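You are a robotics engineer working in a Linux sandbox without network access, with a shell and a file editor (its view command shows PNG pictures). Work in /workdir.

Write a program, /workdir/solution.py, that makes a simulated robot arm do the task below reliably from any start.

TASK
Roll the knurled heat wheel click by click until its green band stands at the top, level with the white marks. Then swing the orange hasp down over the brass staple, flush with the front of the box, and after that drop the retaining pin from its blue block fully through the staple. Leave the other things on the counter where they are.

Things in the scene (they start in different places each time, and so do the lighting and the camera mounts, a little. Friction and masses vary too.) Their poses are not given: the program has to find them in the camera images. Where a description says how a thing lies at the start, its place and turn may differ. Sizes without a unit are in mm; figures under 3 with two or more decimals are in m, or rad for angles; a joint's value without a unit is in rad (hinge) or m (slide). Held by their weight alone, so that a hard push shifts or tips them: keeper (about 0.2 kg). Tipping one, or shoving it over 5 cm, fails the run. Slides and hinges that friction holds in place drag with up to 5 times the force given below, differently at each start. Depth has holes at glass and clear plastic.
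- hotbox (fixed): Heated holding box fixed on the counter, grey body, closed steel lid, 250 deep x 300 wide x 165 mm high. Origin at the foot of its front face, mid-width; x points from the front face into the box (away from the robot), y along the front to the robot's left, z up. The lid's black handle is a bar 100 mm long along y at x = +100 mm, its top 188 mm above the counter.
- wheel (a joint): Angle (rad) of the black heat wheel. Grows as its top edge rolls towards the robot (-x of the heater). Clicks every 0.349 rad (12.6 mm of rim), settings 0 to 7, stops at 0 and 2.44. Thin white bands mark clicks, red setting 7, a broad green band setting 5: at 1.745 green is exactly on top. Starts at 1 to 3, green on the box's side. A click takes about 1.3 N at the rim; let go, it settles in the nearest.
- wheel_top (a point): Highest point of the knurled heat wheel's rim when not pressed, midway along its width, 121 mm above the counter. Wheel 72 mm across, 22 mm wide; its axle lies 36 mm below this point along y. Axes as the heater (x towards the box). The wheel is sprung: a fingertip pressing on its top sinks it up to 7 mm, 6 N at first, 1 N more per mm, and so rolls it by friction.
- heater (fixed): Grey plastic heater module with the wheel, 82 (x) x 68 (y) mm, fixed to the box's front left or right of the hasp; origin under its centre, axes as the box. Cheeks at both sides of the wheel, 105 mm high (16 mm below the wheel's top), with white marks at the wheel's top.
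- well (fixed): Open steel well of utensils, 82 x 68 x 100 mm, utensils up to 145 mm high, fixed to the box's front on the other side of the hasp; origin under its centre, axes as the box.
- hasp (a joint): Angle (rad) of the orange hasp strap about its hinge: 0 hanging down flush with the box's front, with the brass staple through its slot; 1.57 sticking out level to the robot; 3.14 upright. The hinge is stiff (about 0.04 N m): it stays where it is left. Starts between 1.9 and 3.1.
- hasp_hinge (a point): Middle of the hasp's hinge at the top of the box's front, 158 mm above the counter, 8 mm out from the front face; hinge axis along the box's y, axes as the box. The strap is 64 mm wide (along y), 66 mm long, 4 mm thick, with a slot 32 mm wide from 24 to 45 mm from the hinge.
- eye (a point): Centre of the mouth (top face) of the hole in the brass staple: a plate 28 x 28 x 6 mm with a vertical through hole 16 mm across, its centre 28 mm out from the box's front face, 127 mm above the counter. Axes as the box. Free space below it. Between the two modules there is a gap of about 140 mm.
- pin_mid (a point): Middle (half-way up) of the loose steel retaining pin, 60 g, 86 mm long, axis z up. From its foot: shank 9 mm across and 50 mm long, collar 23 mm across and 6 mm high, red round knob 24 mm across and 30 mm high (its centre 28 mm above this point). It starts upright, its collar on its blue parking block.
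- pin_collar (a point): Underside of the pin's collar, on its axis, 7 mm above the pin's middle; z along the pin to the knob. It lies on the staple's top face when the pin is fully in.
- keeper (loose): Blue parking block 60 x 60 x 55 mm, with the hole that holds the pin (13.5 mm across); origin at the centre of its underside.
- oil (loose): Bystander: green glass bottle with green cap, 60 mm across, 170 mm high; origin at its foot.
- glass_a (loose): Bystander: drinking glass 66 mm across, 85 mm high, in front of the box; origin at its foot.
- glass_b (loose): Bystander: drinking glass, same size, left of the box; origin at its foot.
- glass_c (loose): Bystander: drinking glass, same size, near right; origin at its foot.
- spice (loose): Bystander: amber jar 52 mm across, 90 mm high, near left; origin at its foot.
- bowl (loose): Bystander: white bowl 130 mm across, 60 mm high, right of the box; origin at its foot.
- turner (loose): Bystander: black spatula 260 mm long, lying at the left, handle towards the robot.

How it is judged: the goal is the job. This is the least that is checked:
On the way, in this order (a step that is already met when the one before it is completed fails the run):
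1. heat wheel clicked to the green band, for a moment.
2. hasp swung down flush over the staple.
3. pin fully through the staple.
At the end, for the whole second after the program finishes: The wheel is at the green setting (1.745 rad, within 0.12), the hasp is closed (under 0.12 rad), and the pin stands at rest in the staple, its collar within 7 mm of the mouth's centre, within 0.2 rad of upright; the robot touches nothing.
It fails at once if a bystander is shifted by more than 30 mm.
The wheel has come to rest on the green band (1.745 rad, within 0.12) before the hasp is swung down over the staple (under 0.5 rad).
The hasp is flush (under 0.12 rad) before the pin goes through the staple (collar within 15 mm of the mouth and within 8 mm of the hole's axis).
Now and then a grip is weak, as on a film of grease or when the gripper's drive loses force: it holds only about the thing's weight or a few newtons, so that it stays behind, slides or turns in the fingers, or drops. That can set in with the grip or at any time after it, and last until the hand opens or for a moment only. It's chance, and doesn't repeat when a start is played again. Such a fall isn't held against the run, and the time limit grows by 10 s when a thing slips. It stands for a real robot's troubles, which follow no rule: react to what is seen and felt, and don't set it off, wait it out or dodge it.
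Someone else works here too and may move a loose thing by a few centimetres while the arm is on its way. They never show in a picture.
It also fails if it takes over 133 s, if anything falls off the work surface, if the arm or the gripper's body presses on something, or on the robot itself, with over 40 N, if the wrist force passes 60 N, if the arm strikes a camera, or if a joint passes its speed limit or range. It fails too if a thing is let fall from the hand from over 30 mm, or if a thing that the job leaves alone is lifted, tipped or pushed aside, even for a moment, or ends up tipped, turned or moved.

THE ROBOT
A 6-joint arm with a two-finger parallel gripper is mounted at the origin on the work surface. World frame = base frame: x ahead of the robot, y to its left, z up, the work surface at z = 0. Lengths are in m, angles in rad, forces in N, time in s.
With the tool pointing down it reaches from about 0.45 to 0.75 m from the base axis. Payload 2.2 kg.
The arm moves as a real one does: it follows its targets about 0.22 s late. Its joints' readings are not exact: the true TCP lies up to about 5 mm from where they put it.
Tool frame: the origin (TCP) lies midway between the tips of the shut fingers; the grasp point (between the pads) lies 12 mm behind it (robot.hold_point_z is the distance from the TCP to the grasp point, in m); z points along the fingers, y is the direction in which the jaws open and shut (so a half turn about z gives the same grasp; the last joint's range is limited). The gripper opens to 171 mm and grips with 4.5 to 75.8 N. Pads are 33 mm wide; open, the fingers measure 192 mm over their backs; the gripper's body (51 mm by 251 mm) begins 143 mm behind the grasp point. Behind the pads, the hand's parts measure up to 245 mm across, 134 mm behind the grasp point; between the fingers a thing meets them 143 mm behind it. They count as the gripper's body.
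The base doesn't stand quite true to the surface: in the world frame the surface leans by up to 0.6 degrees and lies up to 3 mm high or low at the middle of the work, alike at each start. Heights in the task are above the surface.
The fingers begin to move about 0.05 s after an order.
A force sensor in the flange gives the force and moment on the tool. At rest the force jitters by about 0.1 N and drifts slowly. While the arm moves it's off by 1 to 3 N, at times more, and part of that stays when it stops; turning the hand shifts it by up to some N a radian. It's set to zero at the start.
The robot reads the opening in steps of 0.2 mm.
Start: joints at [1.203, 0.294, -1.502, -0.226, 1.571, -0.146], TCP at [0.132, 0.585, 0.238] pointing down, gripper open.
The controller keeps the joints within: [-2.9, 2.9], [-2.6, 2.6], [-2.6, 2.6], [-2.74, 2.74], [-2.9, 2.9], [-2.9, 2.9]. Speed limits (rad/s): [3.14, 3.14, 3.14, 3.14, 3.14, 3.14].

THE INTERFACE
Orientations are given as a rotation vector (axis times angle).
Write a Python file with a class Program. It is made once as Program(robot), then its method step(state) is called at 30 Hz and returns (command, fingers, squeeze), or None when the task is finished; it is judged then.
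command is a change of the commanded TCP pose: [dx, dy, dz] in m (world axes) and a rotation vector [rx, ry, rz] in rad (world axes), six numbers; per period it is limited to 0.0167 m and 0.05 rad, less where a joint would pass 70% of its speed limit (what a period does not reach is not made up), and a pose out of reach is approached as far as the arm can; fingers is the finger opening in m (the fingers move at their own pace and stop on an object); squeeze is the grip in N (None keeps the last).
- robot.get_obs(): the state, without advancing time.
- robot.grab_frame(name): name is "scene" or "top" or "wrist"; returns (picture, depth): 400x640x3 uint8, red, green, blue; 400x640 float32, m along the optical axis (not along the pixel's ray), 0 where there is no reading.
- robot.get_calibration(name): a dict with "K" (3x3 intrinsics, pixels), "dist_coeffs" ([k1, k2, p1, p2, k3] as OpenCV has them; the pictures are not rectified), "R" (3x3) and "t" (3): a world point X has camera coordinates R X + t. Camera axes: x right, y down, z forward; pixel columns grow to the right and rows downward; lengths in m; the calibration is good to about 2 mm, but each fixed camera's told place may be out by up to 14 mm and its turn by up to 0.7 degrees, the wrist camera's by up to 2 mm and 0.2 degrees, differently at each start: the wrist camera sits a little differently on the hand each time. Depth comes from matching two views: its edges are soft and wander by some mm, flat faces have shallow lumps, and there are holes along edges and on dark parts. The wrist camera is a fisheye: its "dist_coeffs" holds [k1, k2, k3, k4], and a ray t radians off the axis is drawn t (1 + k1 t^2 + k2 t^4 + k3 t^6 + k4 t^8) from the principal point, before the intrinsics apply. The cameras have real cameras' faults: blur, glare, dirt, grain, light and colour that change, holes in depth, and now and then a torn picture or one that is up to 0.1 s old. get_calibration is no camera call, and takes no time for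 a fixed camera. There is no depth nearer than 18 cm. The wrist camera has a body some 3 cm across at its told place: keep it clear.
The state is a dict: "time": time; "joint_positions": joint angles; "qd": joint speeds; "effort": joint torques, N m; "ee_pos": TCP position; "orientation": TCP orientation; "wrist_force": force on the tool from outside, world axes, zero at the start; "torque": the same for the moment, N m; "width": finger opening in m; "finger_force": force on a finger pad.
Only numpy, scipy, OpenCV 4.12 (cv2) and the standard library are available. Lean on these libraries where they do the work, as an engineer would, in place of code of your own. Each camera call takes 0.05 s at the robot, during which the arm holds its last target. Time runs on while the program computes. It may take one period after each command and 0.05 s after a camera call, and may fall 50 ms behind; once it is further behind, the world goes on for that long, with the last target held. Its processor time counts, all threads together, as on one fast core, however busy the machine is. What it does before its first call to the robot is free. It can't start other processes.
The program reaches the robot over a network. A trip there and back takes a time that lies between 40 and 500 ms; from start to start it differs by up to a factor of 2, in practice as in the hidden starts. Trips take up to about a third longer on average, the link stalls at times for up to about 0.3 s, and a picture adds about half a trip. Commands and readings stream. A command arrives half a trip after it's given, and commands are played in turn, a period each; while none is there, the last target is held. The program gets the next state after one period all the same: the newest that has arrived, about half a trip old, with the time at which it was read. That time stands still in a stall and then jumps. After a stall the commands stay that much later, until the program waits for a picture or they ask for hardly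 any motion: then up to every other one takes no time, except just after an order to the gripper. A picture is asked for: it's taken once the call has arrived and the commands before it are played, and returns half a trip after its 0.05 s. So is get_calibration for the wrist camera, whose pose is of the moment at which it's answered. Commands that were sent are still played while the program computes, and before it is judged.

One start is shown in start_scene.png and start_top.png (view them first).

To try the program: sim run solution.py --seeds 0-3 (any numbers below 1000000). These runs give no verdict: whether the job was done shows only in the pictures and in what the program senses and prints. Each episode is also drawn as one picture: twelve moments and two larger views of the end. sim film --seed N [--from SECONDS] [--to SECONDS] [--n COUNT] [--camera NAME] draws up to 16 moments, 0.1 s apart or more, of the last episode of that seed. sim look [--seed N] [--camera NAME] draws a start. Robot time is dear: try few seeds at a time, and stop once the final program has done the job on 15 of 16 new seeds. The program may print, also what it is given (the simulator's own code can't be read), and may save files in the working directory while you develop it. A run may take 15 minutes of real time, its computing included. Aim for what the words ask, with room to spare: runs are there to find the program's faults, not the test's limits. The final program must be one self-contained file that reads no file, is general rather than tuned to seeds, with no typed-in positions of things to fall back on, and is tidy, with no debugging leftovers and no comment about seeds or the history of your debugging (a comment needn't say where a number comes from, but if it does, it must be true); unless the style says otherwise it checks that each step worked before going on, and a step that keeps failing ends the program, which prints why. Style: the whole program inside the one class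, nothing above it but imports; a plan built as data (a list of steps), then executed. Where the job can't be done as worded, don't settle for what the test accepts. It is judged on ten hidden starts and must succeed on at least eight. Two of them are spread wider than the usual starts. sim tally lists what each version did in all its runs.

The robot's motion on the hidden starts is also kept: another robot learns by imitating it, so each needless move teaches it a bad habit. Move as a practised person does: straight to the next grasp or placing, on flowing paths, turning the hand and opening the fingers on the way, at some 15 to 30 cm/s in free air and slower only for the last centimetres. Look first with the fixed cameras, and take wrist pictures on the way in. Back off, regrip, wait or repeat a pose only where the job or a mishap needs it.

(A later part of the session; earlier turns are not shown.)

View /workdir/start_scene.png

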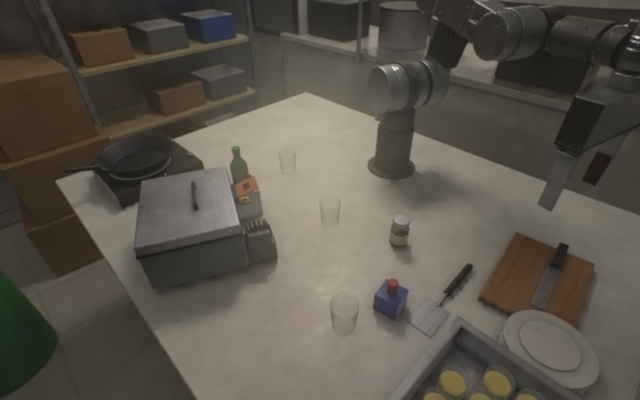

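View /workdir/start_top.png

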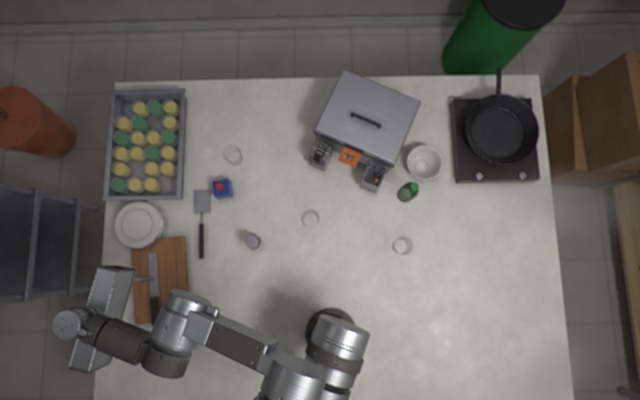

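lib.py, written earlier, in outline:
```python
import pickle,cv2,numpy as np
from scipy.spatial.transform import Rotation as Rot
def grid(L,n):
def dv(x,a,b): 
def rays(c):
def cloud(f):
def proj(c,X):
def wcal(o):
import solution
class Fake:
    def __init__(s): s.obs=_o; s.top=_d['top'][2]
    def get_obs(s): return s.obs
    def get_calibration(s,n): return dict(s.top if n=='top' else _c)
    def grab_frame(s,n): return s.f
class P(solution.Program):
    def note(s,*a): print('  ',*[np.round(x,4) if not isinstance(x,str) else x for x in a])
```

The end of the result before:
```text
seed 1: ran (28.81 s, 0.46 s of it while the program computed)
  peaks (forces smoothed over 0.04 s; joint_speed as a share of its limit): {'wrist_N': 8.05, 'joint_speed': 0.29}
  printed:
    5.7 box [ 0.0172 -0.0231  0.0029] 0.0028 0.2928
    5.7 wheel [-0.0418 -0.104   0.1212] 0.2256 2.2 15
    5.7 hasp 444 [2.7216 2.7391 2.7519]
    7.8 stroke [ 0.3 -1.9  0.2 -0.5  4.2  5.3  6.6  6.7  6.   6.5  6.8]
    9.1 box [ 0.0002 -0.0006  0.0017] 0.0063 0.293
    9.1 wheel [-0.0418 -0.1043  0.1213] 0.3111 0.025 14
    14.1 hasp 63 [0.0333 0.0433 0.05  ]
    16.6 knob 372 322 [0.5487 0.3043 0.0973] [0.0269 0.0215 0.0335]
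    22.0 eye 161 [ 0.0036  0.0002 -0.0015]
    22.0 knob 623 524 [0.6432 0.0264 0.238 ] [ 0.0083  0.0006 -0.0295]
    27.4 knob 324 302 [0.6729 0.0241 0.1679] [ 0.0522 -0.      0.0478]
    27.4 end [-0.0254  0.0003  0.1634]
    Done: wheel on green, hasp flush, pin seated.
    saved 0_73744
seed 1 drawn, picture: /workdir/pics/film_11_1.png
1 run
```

```bash
cd /workdir; cat > w.py <<'E'
from lib import *
import sys,glob
for tag in sys.argv[1:]:
  e=pickle.load(open(glob.glob(f'runs/{tag}_*')[0],'rb'))
  R=Rot.from_euler('z',e['yaw']).as_matrix()
  for i,(s,p) in enumerate(e['log']):
    if i%3==0 and s['time']>5: print(i,'%.2f'%s['time'],((p[:3]-e['origin'])@R*1e3).round(1),((s['ee_pos']-e['origin'])@R*1e3).round(1),(s['wrist_force']@R).round(1),round(p[5]*1e3),round(s['width']*1e3,1),round(s['finger_force'],1))
E
cat > f.py <<'E'
from lib import *
import sys,glob
L=[]
for tag in sys.argv[1:]:
  e=pickle.load(open(glob.glob(f'runs/{tag}_*')[0],'rb'))
  for f in e['fr']:
    if f['name']=='wrist' and np.hypot(*(f['obs']['ee_pos']-e['origin'])[:2])<(1 if len(sys.argv)==2 else .08):
      L+=[cv2.resize(f['im'][150:250,280:380,::-1],None,fx=4,fy=4,interpolation=cv2.INTER_CUBIC),cv2.resize(dv(f['d'][150:250,280:380],.2,.38),None,fx=4,fy=4,interpolation=0)]
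cv2.imwrite('a.png',grid(L,4))
E
python3 w.py 0; python3 f.py 0
```

View /workdir/a.png

View /workdir/pics/film_11_1.png

```text
126 5.07 [-72.6 -80.9 171.5] [-75.8 -78.  208.1] [-7.8 -0.7 -0.4] 0 0.5 0.0
129 5.17 [-72.6 -80.9 171.5] [-74.5 -79.  195.2] [-7.4 -0.3 -0.2] 0 0.5 0.0
132 5.86 [-71.1 -79.3 177.7] [-71.9 -78.7 177.8] [-7.3 -0.2  0.1] 0 0.5 0.0
135 5.95 [-65.6 -82.5 171.1] [-71.9 -78.7 177.7] [-7.7  0.1  0. ] 0 0.5 0.0
138 6.07 [-56.6 -87.6 160.5] [-71.9 -78.6 177.6] [-7.6 -0.   0.2] 0 0.5 0.0
141 6.14 [-47.6 -92.8 149.7] [-71.9 -78.6 177.5] [-7.7 -0.1  0.3] 0 0.5 0.0
144 6.25 [-38.5 -98.  139. ] [-71.9 -78.6 177.4] [-7.8  0.2  0.5] 0 0.5 0.0
147 6.35 [ -30.9 -102.3  129.2] [-70.9 -78.7 176.3] [-8.6  0.   0.2] 0 0.5 0.0
150 6.46 [ -28.8 -103.5  122.8] [-65.9 -81.  171.3] [-7.8  0.4  0.4] 0 0.5 0.0
153 6.56 [ -28.8 -103.5  118.1] [-59.2 -85.4 162.2] [-7.7  0.9  0.6] 0 0.5 0.0
156 6.65 [ -28.8 -103.5  115.7] [-52.3 -89.7 152.4] [-7.5 -0.5  0.1] 0 0.5 0.0
159 6.77 [ -28.9 -103.6  115.5] [-42.9 -95.3 140.3] [-7.3 -0.4  0.5] 0 0.5 0.0
162 6.84 [ -30.8 -103.6  115.5] [-38.  -98.5 132.9] [-7.1  0.5 -1.8] 0 0.5 0.0
165 6.97 [ -35.5 -103.6  115.5] [ -33.1 -101.4  124.2] [-7.6  0.3  0.4] 0 0.5 0.0
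168 7.06 [ -40.5 -103.6  115.5] [ -30.8 -102.2  120.7] [-7.1 -0.2 -0.3] 0 0.5 0.0
171 7.17 [ -45.5 -103.7  115.5] [ -28.5 -102.4  119. ] [-8.7  1.3  4.4] 0 0.5 2.3
174 7.27 [ -50.4 -103.7  115.5] [ -27.5 -102.4  118.6] [-6.5  1.   5.5] 0 0.5 2.6
177 7.35 [ -53.6 -103.7  115.5] [ -29.1 -102.4  117.1] [-7.5  0.8  6.8] 0 0.5 3.3
180 7.46 [ -53.9 -103.7  115.5] [ -32.7 -102.4  116.4] [-6.2  1.5  6.9] 0 0.5 3.5
183 7.57 [ -53.9 -103.7  118.3] [ -35.8 -102.4  117.4] [-5.9  1.1  6.2] 0 0.5 3.0
186 7.66 [ -53.9 -103.7  125.8] [ -40.4 -102.4  116.8] [-7.4  0.8  6.7] 0 0.5 3.3
189 7.72 [ -53.9 -103.7  127.5] [ -43.2 -102.4  116.7] [-7.1  1.7  7. ] 0 0.5 3.3
192 7.87 [ -54.2 -103.7  131.2] [ -48.2 -102.4  117.5] [-5.9  1.6  5.8] 0 0.5 2.8
195 7.97 [ -54.9 -103.7  144.8] [ -50.8 -102.4  117.2] [-6.6  1.1  5.3] 0 0.5 2.9
198 8.06 [ -55.7 -103.7  157. ] [ -52.2 -102.5  119.2] [-7.5  1.8  3.9] 0 0.5 1.9
201 8.16 [ -56.1 -103.7  165.2] [ -55.1 -103.3  120.7] [-6.9  0.3 -1.3] 0 0.5 0.0
204 8.24 [ -56.4 -103.7  169.1] [ -54.5 -103.4  124. ] [-7.7  0.4 -0.3] 0 0.5 0.0
207 8.34 [ -56.4 -103.7  169.5] [ -55.1 -103.4  127. ] [-6.9 -0.6 -1.2] 0 0.5 0.0
210 8.44 [ -56.4 -103.7  169.5] [ -56.2 -103.3  134. ] [-7.8  0.2 -2. ] 0 0.5 0.0
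213 8.53 [ -56.4 -103.7  169.5] [ -55.  -103.5  144.9] [-7.6  0.1 -0.6] 0 0.5 0.0
216 9.16 [ -56.2 -103.7  169.7] [ -56.8 -103.3  167.8] [-7.1 -0.2 -0.1] 0 0.5 0.0
219 9.25 [ -53.6 -103.6  172.9] [ -56.8 -103.3  168.1] [-6.9  0.2 -0.2] 2 0.5 0.0
222 9.36 [ -46.3 -102.9  181. ] [ -56.7 -103.3  168.2] [-7.3 -0.1 -0.3] 6 0.5 0.0
225 9.47 [ -36.2 -101.2  191.4] [ -56.7 -103.3  168.3] [-7.1  0.1 -0.2] 12 0.5 0.0
228 9.57 [-25.1 -97.9 200.7] [ -56.7 -103.3  168.4] [-7.1 -0.1 -0.2] 18 0.5 0.0
231 9.68 [-13.4 -92.6 208.1] [ -56.4 -103.4  169.2] [-7.3  0.2 -1.2] 26 1.6 0.0
234 9.77 [ -2.1 -84.9 212.7] [ -53.7 -103.7  172.7] [-8.  -0.2  0. ] 33 5.1 0.0
237 9.88 [  5.5 -74.1 213.8] [ -47.1 -103.   179.7] [-7.8 -0.2 -0.1] 38 11.2 0.0
240 9.95 [  7.9 -60.3 212.6] [ -40.6 -102.1  186.2] [-7.8 -0.3 -1. ] 40 15.8 0.0
243 10.03 [  8.  -45.5 210.8] [ -33.  -100.3  193. ] [-7.3 -0.4 -0.1] 40 21.0 0.0
246 10.14 [  8.  -30.7 208.8] [-20.3 -95.8 202.4] [-6.5 -1.1  0.9] 40 29.8 0.0
249 10.26 [  7.8 -16.  207. ] [ -7.6 -88.4 208.9] [-6.2 -0.9  1.6] 40 36.8 0.0
252 10.37 [  5.2  -4.9 206.1] [  0.9 -78.1 211.1] [-6.5 -1.   0.8] 40 39.6 0.0
255 10.47 [ -2.4  -0.4 206.4] [  4.9 -65.7 210.6] [-6.6 -0.8  0.1] 40 39.8 0.0
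258 10.57 [-12.9   0.  206. ] [  6.4 -51.4 209.5] [-7.2 -0.1 -1.1] 40 40.1 0.0
261 10.67 [-23.4   0.  203.1] [  7.  -36.5 208.2] [-7.7 -0.2  0.2] 40 40.1 0.0
264 10.74 [-32.9   0.  198. ] [  6.7 -25.6 206.8] [-7.   0.3 -0.4] 40 40.1 0.0
267 10.86 [-40.9   0.  190.8] [  5.2 -11.6 205.7] [-6.7  1.4  1.1] 40 40.1 0.0
270 10.93 [-47.2   0.  182. ] [  0.7  -6.1 204.4] [-6.5  0.8  0.1] 40 40.1 0.0
273 11.06 [-51.4   0.  172. ] [ -8.8  -2.1 204.6] [-3.9 -0.6 -1. ] 40 40.1 1.7
276 11.17 [-53.5  -0.  161.3] [-17.5  -1.2 204.4] [-2.6 -0.9  0.2] 40 40.1 1.6
279 11.25 [-54.2   0.  150.4] [-25.1  -0.8 201.4] [-2.6 -0.1  0.7] 40 40.1 1.5
282 11.37 [-53.7   0.  139.5] [-34.6  -0.3 195. ] [-3.   0.2  1.4] 40 40.1 1.4
285 11.45 [-51.3   0.  128.9] [-39.4  -0.2 190.3] [-3.3 -0.6  1.3] 40 40.1 1.4
288 11.54 [-46.5   0.  119.2] [-43.9  -0.1 183.3] [-4.8 -0.5  2.3] 40 40.1 1.4
291 11.66 [-40.3   0.  111.6] [-47.9  -0.  172.4] [-4.8 -0.8  2.6] 40 40.1 1.4
294 11.78 [-35.2   0.  107.4] [-49.7   0.1 160.6] [-4.6  0.3  2.6] 40 40.1 1.4
297 11.88 [-31.9   0.  105.7] [-49.3   0.2 151.4] [-8.7 -0.   7.1] 40 40.1 3.0
300 11.97 [-29.2   0.  104.4] [-46.8   0.2 142.3] [-5.6 -1.7  8.4] 40 40.1 2.9
303 12.03 [-26.8  -0.  103.3] [-45.4   0.3 137.4] [-6.2 -0.6  8.1] 40 40.1 2.8
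306 12.16 [-25.5   0.  102.8] [-42.1   0.4 122.6] [-9.6  0.5  4.4] 40 40.1 2.2
309 12.25 [-25.3  -0.  102.6] [-38.7   0.4 115.4] [-10.5   0.5   4.1] 40 40.1 2.0
312 12.37 [-25.3  -0.  102.6] [-34.9   0.4 109.4] [-10.9  -0.3   3.2] 40 40.1 1.9
315 12.45 [-25.3  -0.  102.6] [-32.6   0.4 106.4] [-10.7   0.    3.7] 40 40.1 1.8
318 12.57 [-27.1  -0.  102.8] [-29.1   0.4 104.4] [-10.8   0.2   3.7] 40 40.1 1.7
321 12.64 [-43.3   0.  105.4] [-27.7   0.4 103.2] [-11.1   0.2   3.3] 41 40.1 1.7
324 12.78 [-67.1   0.  115.7] [-26.4   0.4 102.1] [-11.4   0.    3. ] 46 40.1 1.7
327 12.87 [-84.1   0.  132.3] [-25.9   0.4 102. ] [-11.2   0.    2.8] 53 40.1 1.7
330 12.97 [-92.8   0.  147.6] [-25.7   0.4 102. ] [-11.1   0.1   2.6] 60 40.1 1.7
333 13.03 [-97.    0.  158.7] [-26.5   0.3 101.8] [-6.6  0.5  0.3] 65 40.5 0.0
336 13.15 [-99.1   0.  166.2] [-39.4   0.4 101.7] [-6.9  1.1 -0.9] 68 43.8 0.0
339 13.28 [-99.9  -0.  169.7] [-60.5   0.5 111.3] [-7.2  1.  -2.2] 70 51.7 0.0
342 13.37 [-100.   -0.  170.] [-73.5   0.7 125.3] [-8.2  0.9 -0.2] 70 58.2 0.0
345 13.45 [-100.   -0.  170.] [-82.4   0.8 138.2] [-8.9 -1.3  0.1] 70 62.9 0.0
348 13.57 [-100.   -0.  170.] [-90.6   0.8 152.6] [-8.1 -0.4  0.3] 70 67.3 0.0
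351 14.22 [-100.6    1.7  170. ] [-100.4    0.4  168.4] [-7.6  0.3 -0.7] 70 69.9 0.0
354 14.37 [-104.3   12.4  169.9] [-100.4    0.4  168.6] [-7.9  0.2 -0.9] 70 69.9 0.0
357 14.47 [-111.7   34.1  169.7] [-100.4    0.4  168.7] [-7.9  0.3 -1.1] 70 69.9 0.0
360 14.57 [-120.4   59.6  169.2] [-100.4    0.4  168.8] [-7.8  0.3 -0.9] 70 69.9 0.0
363 14.67 [-129.2   85.1  168.3] [-100.4    0.4  168.8] [-7.6  0.2 -0.9] 70 69.9 0.0
366 14.75 [-137.9  110.6  167. ] [-100.9    1.4  168.7] [-7.1 -1.4 -1.1] 70 69.9 0.0
369 14.87 [-146.7  136.1  165.2] [-104.3   10.8  168.3] [-7.5 -2.3  0.2] 70 69.9 0.0
372 14.97 [-155.4  161.5  162.8] [-110.1   28.1  167.9] [-7.8 -1.7 -0.1] 70 69.9 0.0
375 15.07 [-164.1  186.9  159.7] [-117.7   51.9  167.9] [-6.9 -0.8  0.4] 70 69.9 0.0
378 15.18 [-172.7  212.1  155.6] [-125.8   76.   167.3] [-7.6 -0.7 -1.6] 70 69.9 0.0
381 15.25 [-181.1  236.5  150.3] [-131.8   94.8  167.3] [-7.9 -0.3 -0.6] 70 69.9 0.0
384 15.38 [-188.2  257.4  144.2] [-142.2  125.4  165.7] [-6.  -1.4 -1.2] 70 69.9 0.0
387 15.46 [-193.4  272.6  138.2] [-149.   144.7  164. ] [-8.  -0.6 -0.2] 70 69.9 0.0
390 15.53 [-196.8  282.3  132.9] [-154.6  160.9  162.4] [-8.3  0.7  0.4] 70 69.9 0.0
393 15.68 [-198.8  288.1  128.9] [-167.1  197.7  157.4] [-8.5  0.4 -0.8] 70 69.9 0.0
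396 15.76 [-199.6  290.6  126.9] [-174.1  218.1  153.6] [-7.4  1.4 -1.7] 70 69.9 0.0
399 15.87 [-199.8  291.1  126.5] [-182.6  241.2  147.7] [-8.1 -0.4 -0.1] 70 69.9 0.0
402 15.96 [-199.8  291.1  126.5] [-188.1  256.7  142.9] [-7.6  0.2  0.8] 70 69.9 0.0
405 16.07 [-199.8  291.1  126.5] [-193.3  271.9  136.5] [-7.9 -0.6 -1.1] 70 69.9 0.0
408 16.17 [-199.8  291.1  126.4] [-196.7  279.9  131.6] [-7.8  1.6  0.3] 70 69.9 0.0
411 16.73 [-198.5  289.7  125.2] [-199.8  291.1  125.7] [-7.6  0.   0.2] 69 69.9 0.0
414 16.82 [-193.4  284.3  120.6] [-199.9  291.3  125.6] [-7.5 -0.3  0.1] 67 69.9 0.0
417 16.93 [-185.9  276.2  113.3] [-200.   291.4  125.6] [-7.4 -0.1  0. ] 63 69.9 0.0
420 17.04 [-180.8  270.8  105.7] [-200.   291.4  125.5] [-7.6 -0.5  0. ] 60 69.9 0.0
423 17.13 [-179.4  269.4   98.5] [-199.9  291.5  125.4] [-7.7 -0.2  0.3] 58 69.7 0.0
426 17.20 [-179.4  269.3   91.5] [-199.4  291.6  125.3] [-8.   0.6 -0.1] 56 68.5 0.0
429 17.33 [-179.4  269.3   84.5] [-194.2  287.6  122.5] [-8.   0.  -0.4] 55 64.3 0.0
432 17.39 [-179.4  269.3   77.5] [-191.1  283.8  119. ] [-7.5 -0.5 -0.5] 53 62.2 0.0
435 17.52 [-179.4  269.3   70.7] [-184.7  275.2  108.8] [-6.6 -0.1  0.1] 52 58.7 0.0
438 17.63 [-179.4  269.3   65.7] [-181.6  271.7  101.2] [-7.4 -0.3 -0. ] 50 56.9 0.0
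441 17.73 [-179.4  269.3   63.9] [-180.4  270.7   94.5] [-6.8  0.8  0.4] 50 55.2 0.0
444 17.83 [-179.4  269.3   63.8] [-180.   270.3   87.7] [-7.2  0.6  0.3] 50 53.6 0.0
447 17.93 [-179.4  269.3   63.8] [-179.8  270.2   80.7] [-7.2  1.1  0.2] 0 52.2 0.0
450 18.01 [-179.4  269.3   63.8] [-179.8  270.    75.6] [-7.4  0.2 -0.1] 0 51.0 0.0
453 18.13 [-179.4  269.3   63.8] [-180.   269.7   68.1] [-7.2  0.4 -0.2] 0 50.1 0.0
456 18.23 [-179.4  269.3   63.8] [-180.   269.7   64.9] [-7.5 -0.2  0.1] 0 50.1 0.0
459 18.32 [-179.4  269.3   63.8] [-179.6  269.8   64.1] [-7.2 -0.1  0.3] 0 49.9 0.0
462 18.44 [-179.4  269.3   63.8] [-179.3  269.9   63.7] [-7.4  0.1  0.7] 0 39.1 0.0
465 18.50 [-179.4  269.3   63.8] [-179.4  269.9   63.5] [-7.6 -0.1  0.5] 0 32.2 0.0
468 18.61 [-179.4  269.3   64.3] [-179.4  269.9   63.3] [-7.3  0.   0.4] 0 23.5 20.0
471 18.73 [-179.4  269.3   67.7] [-179.3  269.9   63.3] [-7.7 -0.3  1.4] 0 23.5 20.0
474 18.83 [-179.4  269.3   75.7] [-179.3  270.    63.3] [-8.1 -0.2  2.2] 0 23.5 20.0
477 18.93 [-179.4  269.3   89.4] [-179.2  270.    63.3] [-7.8 -0.4  2.9] 0 23.5 20.0
480 19.00 [-179.4  269.3  108. ] [-179.2  270.    63.3] [-7.8 -0.5  2.9] 0 23.5 20.0
483 19.12 [-179.4  269.3  127.9] [-179.3  269.9   63.3] [-6.8 -0.1  2.2] 0 23.5 20.0
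486 19.23 [-179.3  269.3  148. ] [-181.7  268.7   63.6] [-6.3 -0.2 -2.3] 0 23.5 20.0
489 19.32 [-178.8  268.   168.9] [-182.   268.5   69. ] [-7.3 -1.  -2.1] 0 23.5 20.0
492 19.43 [-176.6  263.   192.1] [-180.4  269.3   81.5] [-7.   0.  -1.5] 0 23.5 20.0
495 19.51 [-172.5  253.5  216.3] [-180.3  269.4   92.1] [-7.1  0.7 -1.8] 0 23.5 20.0
498 19.63 [-166.9  240.6  239.2] [-179.8  269.6  114. ] [-7.6 -0.6 -1.1] 0 23.5 20.0
501 19.73 [-160.   224.6  259.5] [-179.5  269.8  133.4] [-7.6 -0.5 -1. ] 0 23.5 20.0
504 19.83 [-151.9  205.8  276.7] [-179.2  268.9  153.4] [-6.3  0.3 -1.2] 0 23.5 20.0
507 19.93 [-142.7  184.5  290. ] [-177.8  265.5  175.2] [-7.9  0.2 -1.8] 0 23.5 20.0
510 20.01 [-132.8  161.5  299.1] [-175.5  260.9  192.6] [-8.1  0.3 -1.1] 0 23.5 20.0
513 20.13 [-122.3  137.3  303.6] [-169.7  248.6  221.9] [-8.8  1.3  0. ] 0 23.5 20.0
516 20.23 [-111.7  112.8  303.4] [-163.6  235.1  243.5] [-7.2  2.9 -0.2] 0 23.5 20.0
519 20.31 [-101.3   88.7  298.3] [-158.2  222.8  258.2] [-7.7  0.5 -1.3] 0 23.5 20.0
522 20.39 [-91.5  65.9 288.4] [-151.5  207.4  272.3] [-7.3 -0.3  0. ] 0 23.5 20.0
525 20.53 [-82.6  45.3 274.1] [-138.7  177.6  290.4] [-7.1  1.3  0.6] 0 23.5 20.0
528 20.62 [-75.1  27.9 256.4] [-129.6  156.6  297.5] [-8.2 -1.8 -0.3] 0 23.5 20.0
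531 20.73 [-69.7  15.4 238.7] [-119.5  132.7  301.5] [-7.1 -0.6 -0. ] 0 23.5 20.0
534 20.83 [-66.4   7.9 224.5] [-108.5  106.7  300.3] [-7.8 -1.   0.5] 0 23.5 20.0
537 20.93 [-64.6   3.7 214.4] [-98.9  85.4 295.1] [-7.1 -1.2  0.1] 0 23.5 20.0
540 21.02 [-63.5   1.2 207.5] [-90.   65.3 285.7] [-7.  -0.2  0.7] 0 23.5 20.0
543 21.13 [-63.1   0.2 204.4] [-80.6  42.6 268.2] [-7.6  0.6 -1.1] 0 23.5 20.0
546 21.20 [-63.   0. 204.] [-76.3  31.8 257. ] [-7.9  0.3 -2.1] 0 23.5 20.0
549 21.32 [-63.   0. 204.] [-71.   17.7 238. ] [-7.8 -1.3 -1.5] 0 23.5 20.0
552 21.42 [-63.   0. 204.] [-68.   10.1 225.1] [-7.   0.  -0.7] 0 23.5 20.0
555 22.08 [-62.5   0.  203.8] [-63.2   0.6 203.5] [-7.3  0.3 -0.7] 0 23.5 20.0
558 22.18 [-57.8   0.  202.3] [-63.2   0.5 203.3] [-7.4  0.4 -0.5] 0 23.5 20.0
561 22.27 [-50.3   0.  199.9] [-63.2   0.5 203.2] [-7.  -0.1 -0.4] 0 23.5 20.0
564 22.39 [-42.7   0.  197.5] [-63.2   0.4 203.1] [-7.2  0.1 -0.5] 0 23.5 20.0
567 22.48 [-35.5   0.  195.2] [-63.2   0.4 203. ] [-7.1  0.2 -0.4] 0 23.5 20.0
570 22.58 [-32.3   0.  194.2] [-62.9   0.5 202.4] [-7.7  0.5 -0.2] 0 23.5 20.0
573 22.68 [-32.1   0.  194.1] [-59.1   0.4 201.8] [-7.4 -0.5  0.2] 0 23.5 20.0
576 22.78 [-32.1   0.  194.1] [-53.3   0.4 200.2] [-7.7  0.3  0.1] 0 23.5 20.0
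579 22.88 [-32.1   0.  194.1] [-46.9   0.2 197.2] [-7.5  0.5 -0.7] 0 23.5 20.0
582 23.47 [-32.1   0.  193.9] [-32.5   0.3 193.4] [-7.4  0.  -0.6] 0 23.5 20.0
585 23.57 [-32.1   0.  192.6] [-32.5   0.4 193.3] [-7.6  0.2 -0.9] 0 23.5 20.0
588 23.67 [-32.1   0.  190.1] [-32.4   0.4 193.2] [-7.4  0.  -0.8] 0 23.5 20.0
591 23.77 [-32.1   0.  187.1] [-32.4   0.4 193.2] [-7.1  0.2 -0.7] 0 23.5 20.0
594 23.88 [-32.1   0.  184.1] [-32.4   0.4 193.1] [-7.3  0.3 -0.6] 0 23.5 20.0
597 23.95 [-32.1   0.  181.1] [-32.4   0.4 193. ] [-7.3  0.6 -0.7] 0 23.5 20.0
600 24.08 [-32.1   0.  178.1] [-31.9   0.4 192.6] [-7.4 -0.1 -0.7] 0 23.5 20.0
603 24.17 [-32.1   0.  174.6] [-32.    0.4 191. ] [-7.7  0.4 -0. ] 0 23.5 20.0
606 24.28 [-32.1   0.  169.9] [-32.4   0.4 187.6] [-7.  -0.2 -0.4] 0 23.5 20.0
609 24.38 [-32.1   0.  164.1] [-32.4   0.4 184.9] [-7.4  0.2 -1. ] 0 23.5 20.0
612 24.48 [-32.1   0.  158.1] [-32.4   0.4 182.2] [-7.  -0.1 -0.9] 0 23.5 20.0
615 24.57 [-32.1   0.  152.1] [-32.4   0.4 179.3] [-7.3 -0.2 -0.7] 0 23.5 20.0
618 24.68 [-32.1   0.  146.1] [-32.3   0.4 176.1] [-7.3  0.4 -0.8] 0 23.5 20.0
621 24.77 [-32.1   0.  140.2] [-32.2   0.4 172.2] [-6.5  0.3 -0.8] 0 23.5 20.0
624 24.88 [-32.1   0.  135.9] [-32.3   0.4 167. ] [-7.3 -0.1 -0.3] 0 23.5 20.0
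627 24.98 [-32.1   0.  134.2] [-32.4   0.4 161.2] [-6.9 -0.6 -1.5] 0 23.5 20.0
630 25.07 [-32.1   0.  134.1] [-32.4   0.4 155.9] [-7.  -0.2 -0.3] 0 23.5 20.0
633 25.18 [-32.1   0.  134.1] [-32.3   0.4 149.5] [-6.6  0.3 -0. ] 0 23.5 20.0
636 25.27 [-32.1   0.  134.1] [-32.4   0.4 143.7] [-6.8  0.2 -0.3] 0 23.5 20.0
639 25.37 [-32.1   0.  134.1] [-32.6   0.4 138.8] [-7.3  0.1 -1. ] 50 23.5 20.0
642 25.48 [-32.1   0.  134.1] [-32.7   0.4 135.2] [-7.1  0.3 -0.9] 50 23.5 20.0
645 25.56 [-32.1   0.  134.1] [-32.4   0.4 134.3] [-7.1 -0.  -1. ] 50 23.5 20.0
648 25.67 [-32.1   0.  134.1] [-32.2   0.4 134. ] [-6.9  0.2 -0.6] 50 23.8 7.6
651 25.77 [-32.2   0.  134.4] [-31.9   0.4 134.1] [-7.   0.2  0.4] 50 33.3 0.0
654 25.88 [-33.7   0.  144.7] [-32.1   0.4 133.7] [-6.9  0.6  0.2] 50 45.4 0.0
657 25.97 [-41.5   0.  167.9] [-32.2   0.4 133.4] [-7.1  0.4  0.2] 52 49.4 0.0
660 26.06 [-53.3   0.  186.9] [-32.3   0.4 133.3] [-6.6  0.  -0. ] 55 49.9 0.0
663 26.17 [-63.6   0.  198.8] [-32.3   0.4 133.2] [-7.2  0.1  0.1] 57 50.1 0.0
666 26.25 [-71.2   0.  206.1] [-32.7   0.4 133.1] [-5.8 -0.1 -0.1] 59 50.1 0.0
669 26.38 [-76.2   0.  210.5] [-37.9   0.4 139. ] [-7.3  0.1 -4.2] 60 52.0 0.0
672 26.46 [-78.   0. 212.] [-40.4   0.4 155.2] [-6.7  1.2 -1.1] 60 53.8 0.0
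675 26.57 [-78.   0. 212.] [-47.6   0.6 179.3] [-7.3 -0.  -0.1] 60 56.6 0.0
678 26.68 [-78.   0. 212.] [-57.    0.7 193.1] [-7.9 -0.4  0.4] 60 58.2 0.0
681 26.77 [-78.   0. 212.] [-65.2   0.8 202.5] [-7.7 -0.1  1. ] 60 59.4 0.0
```

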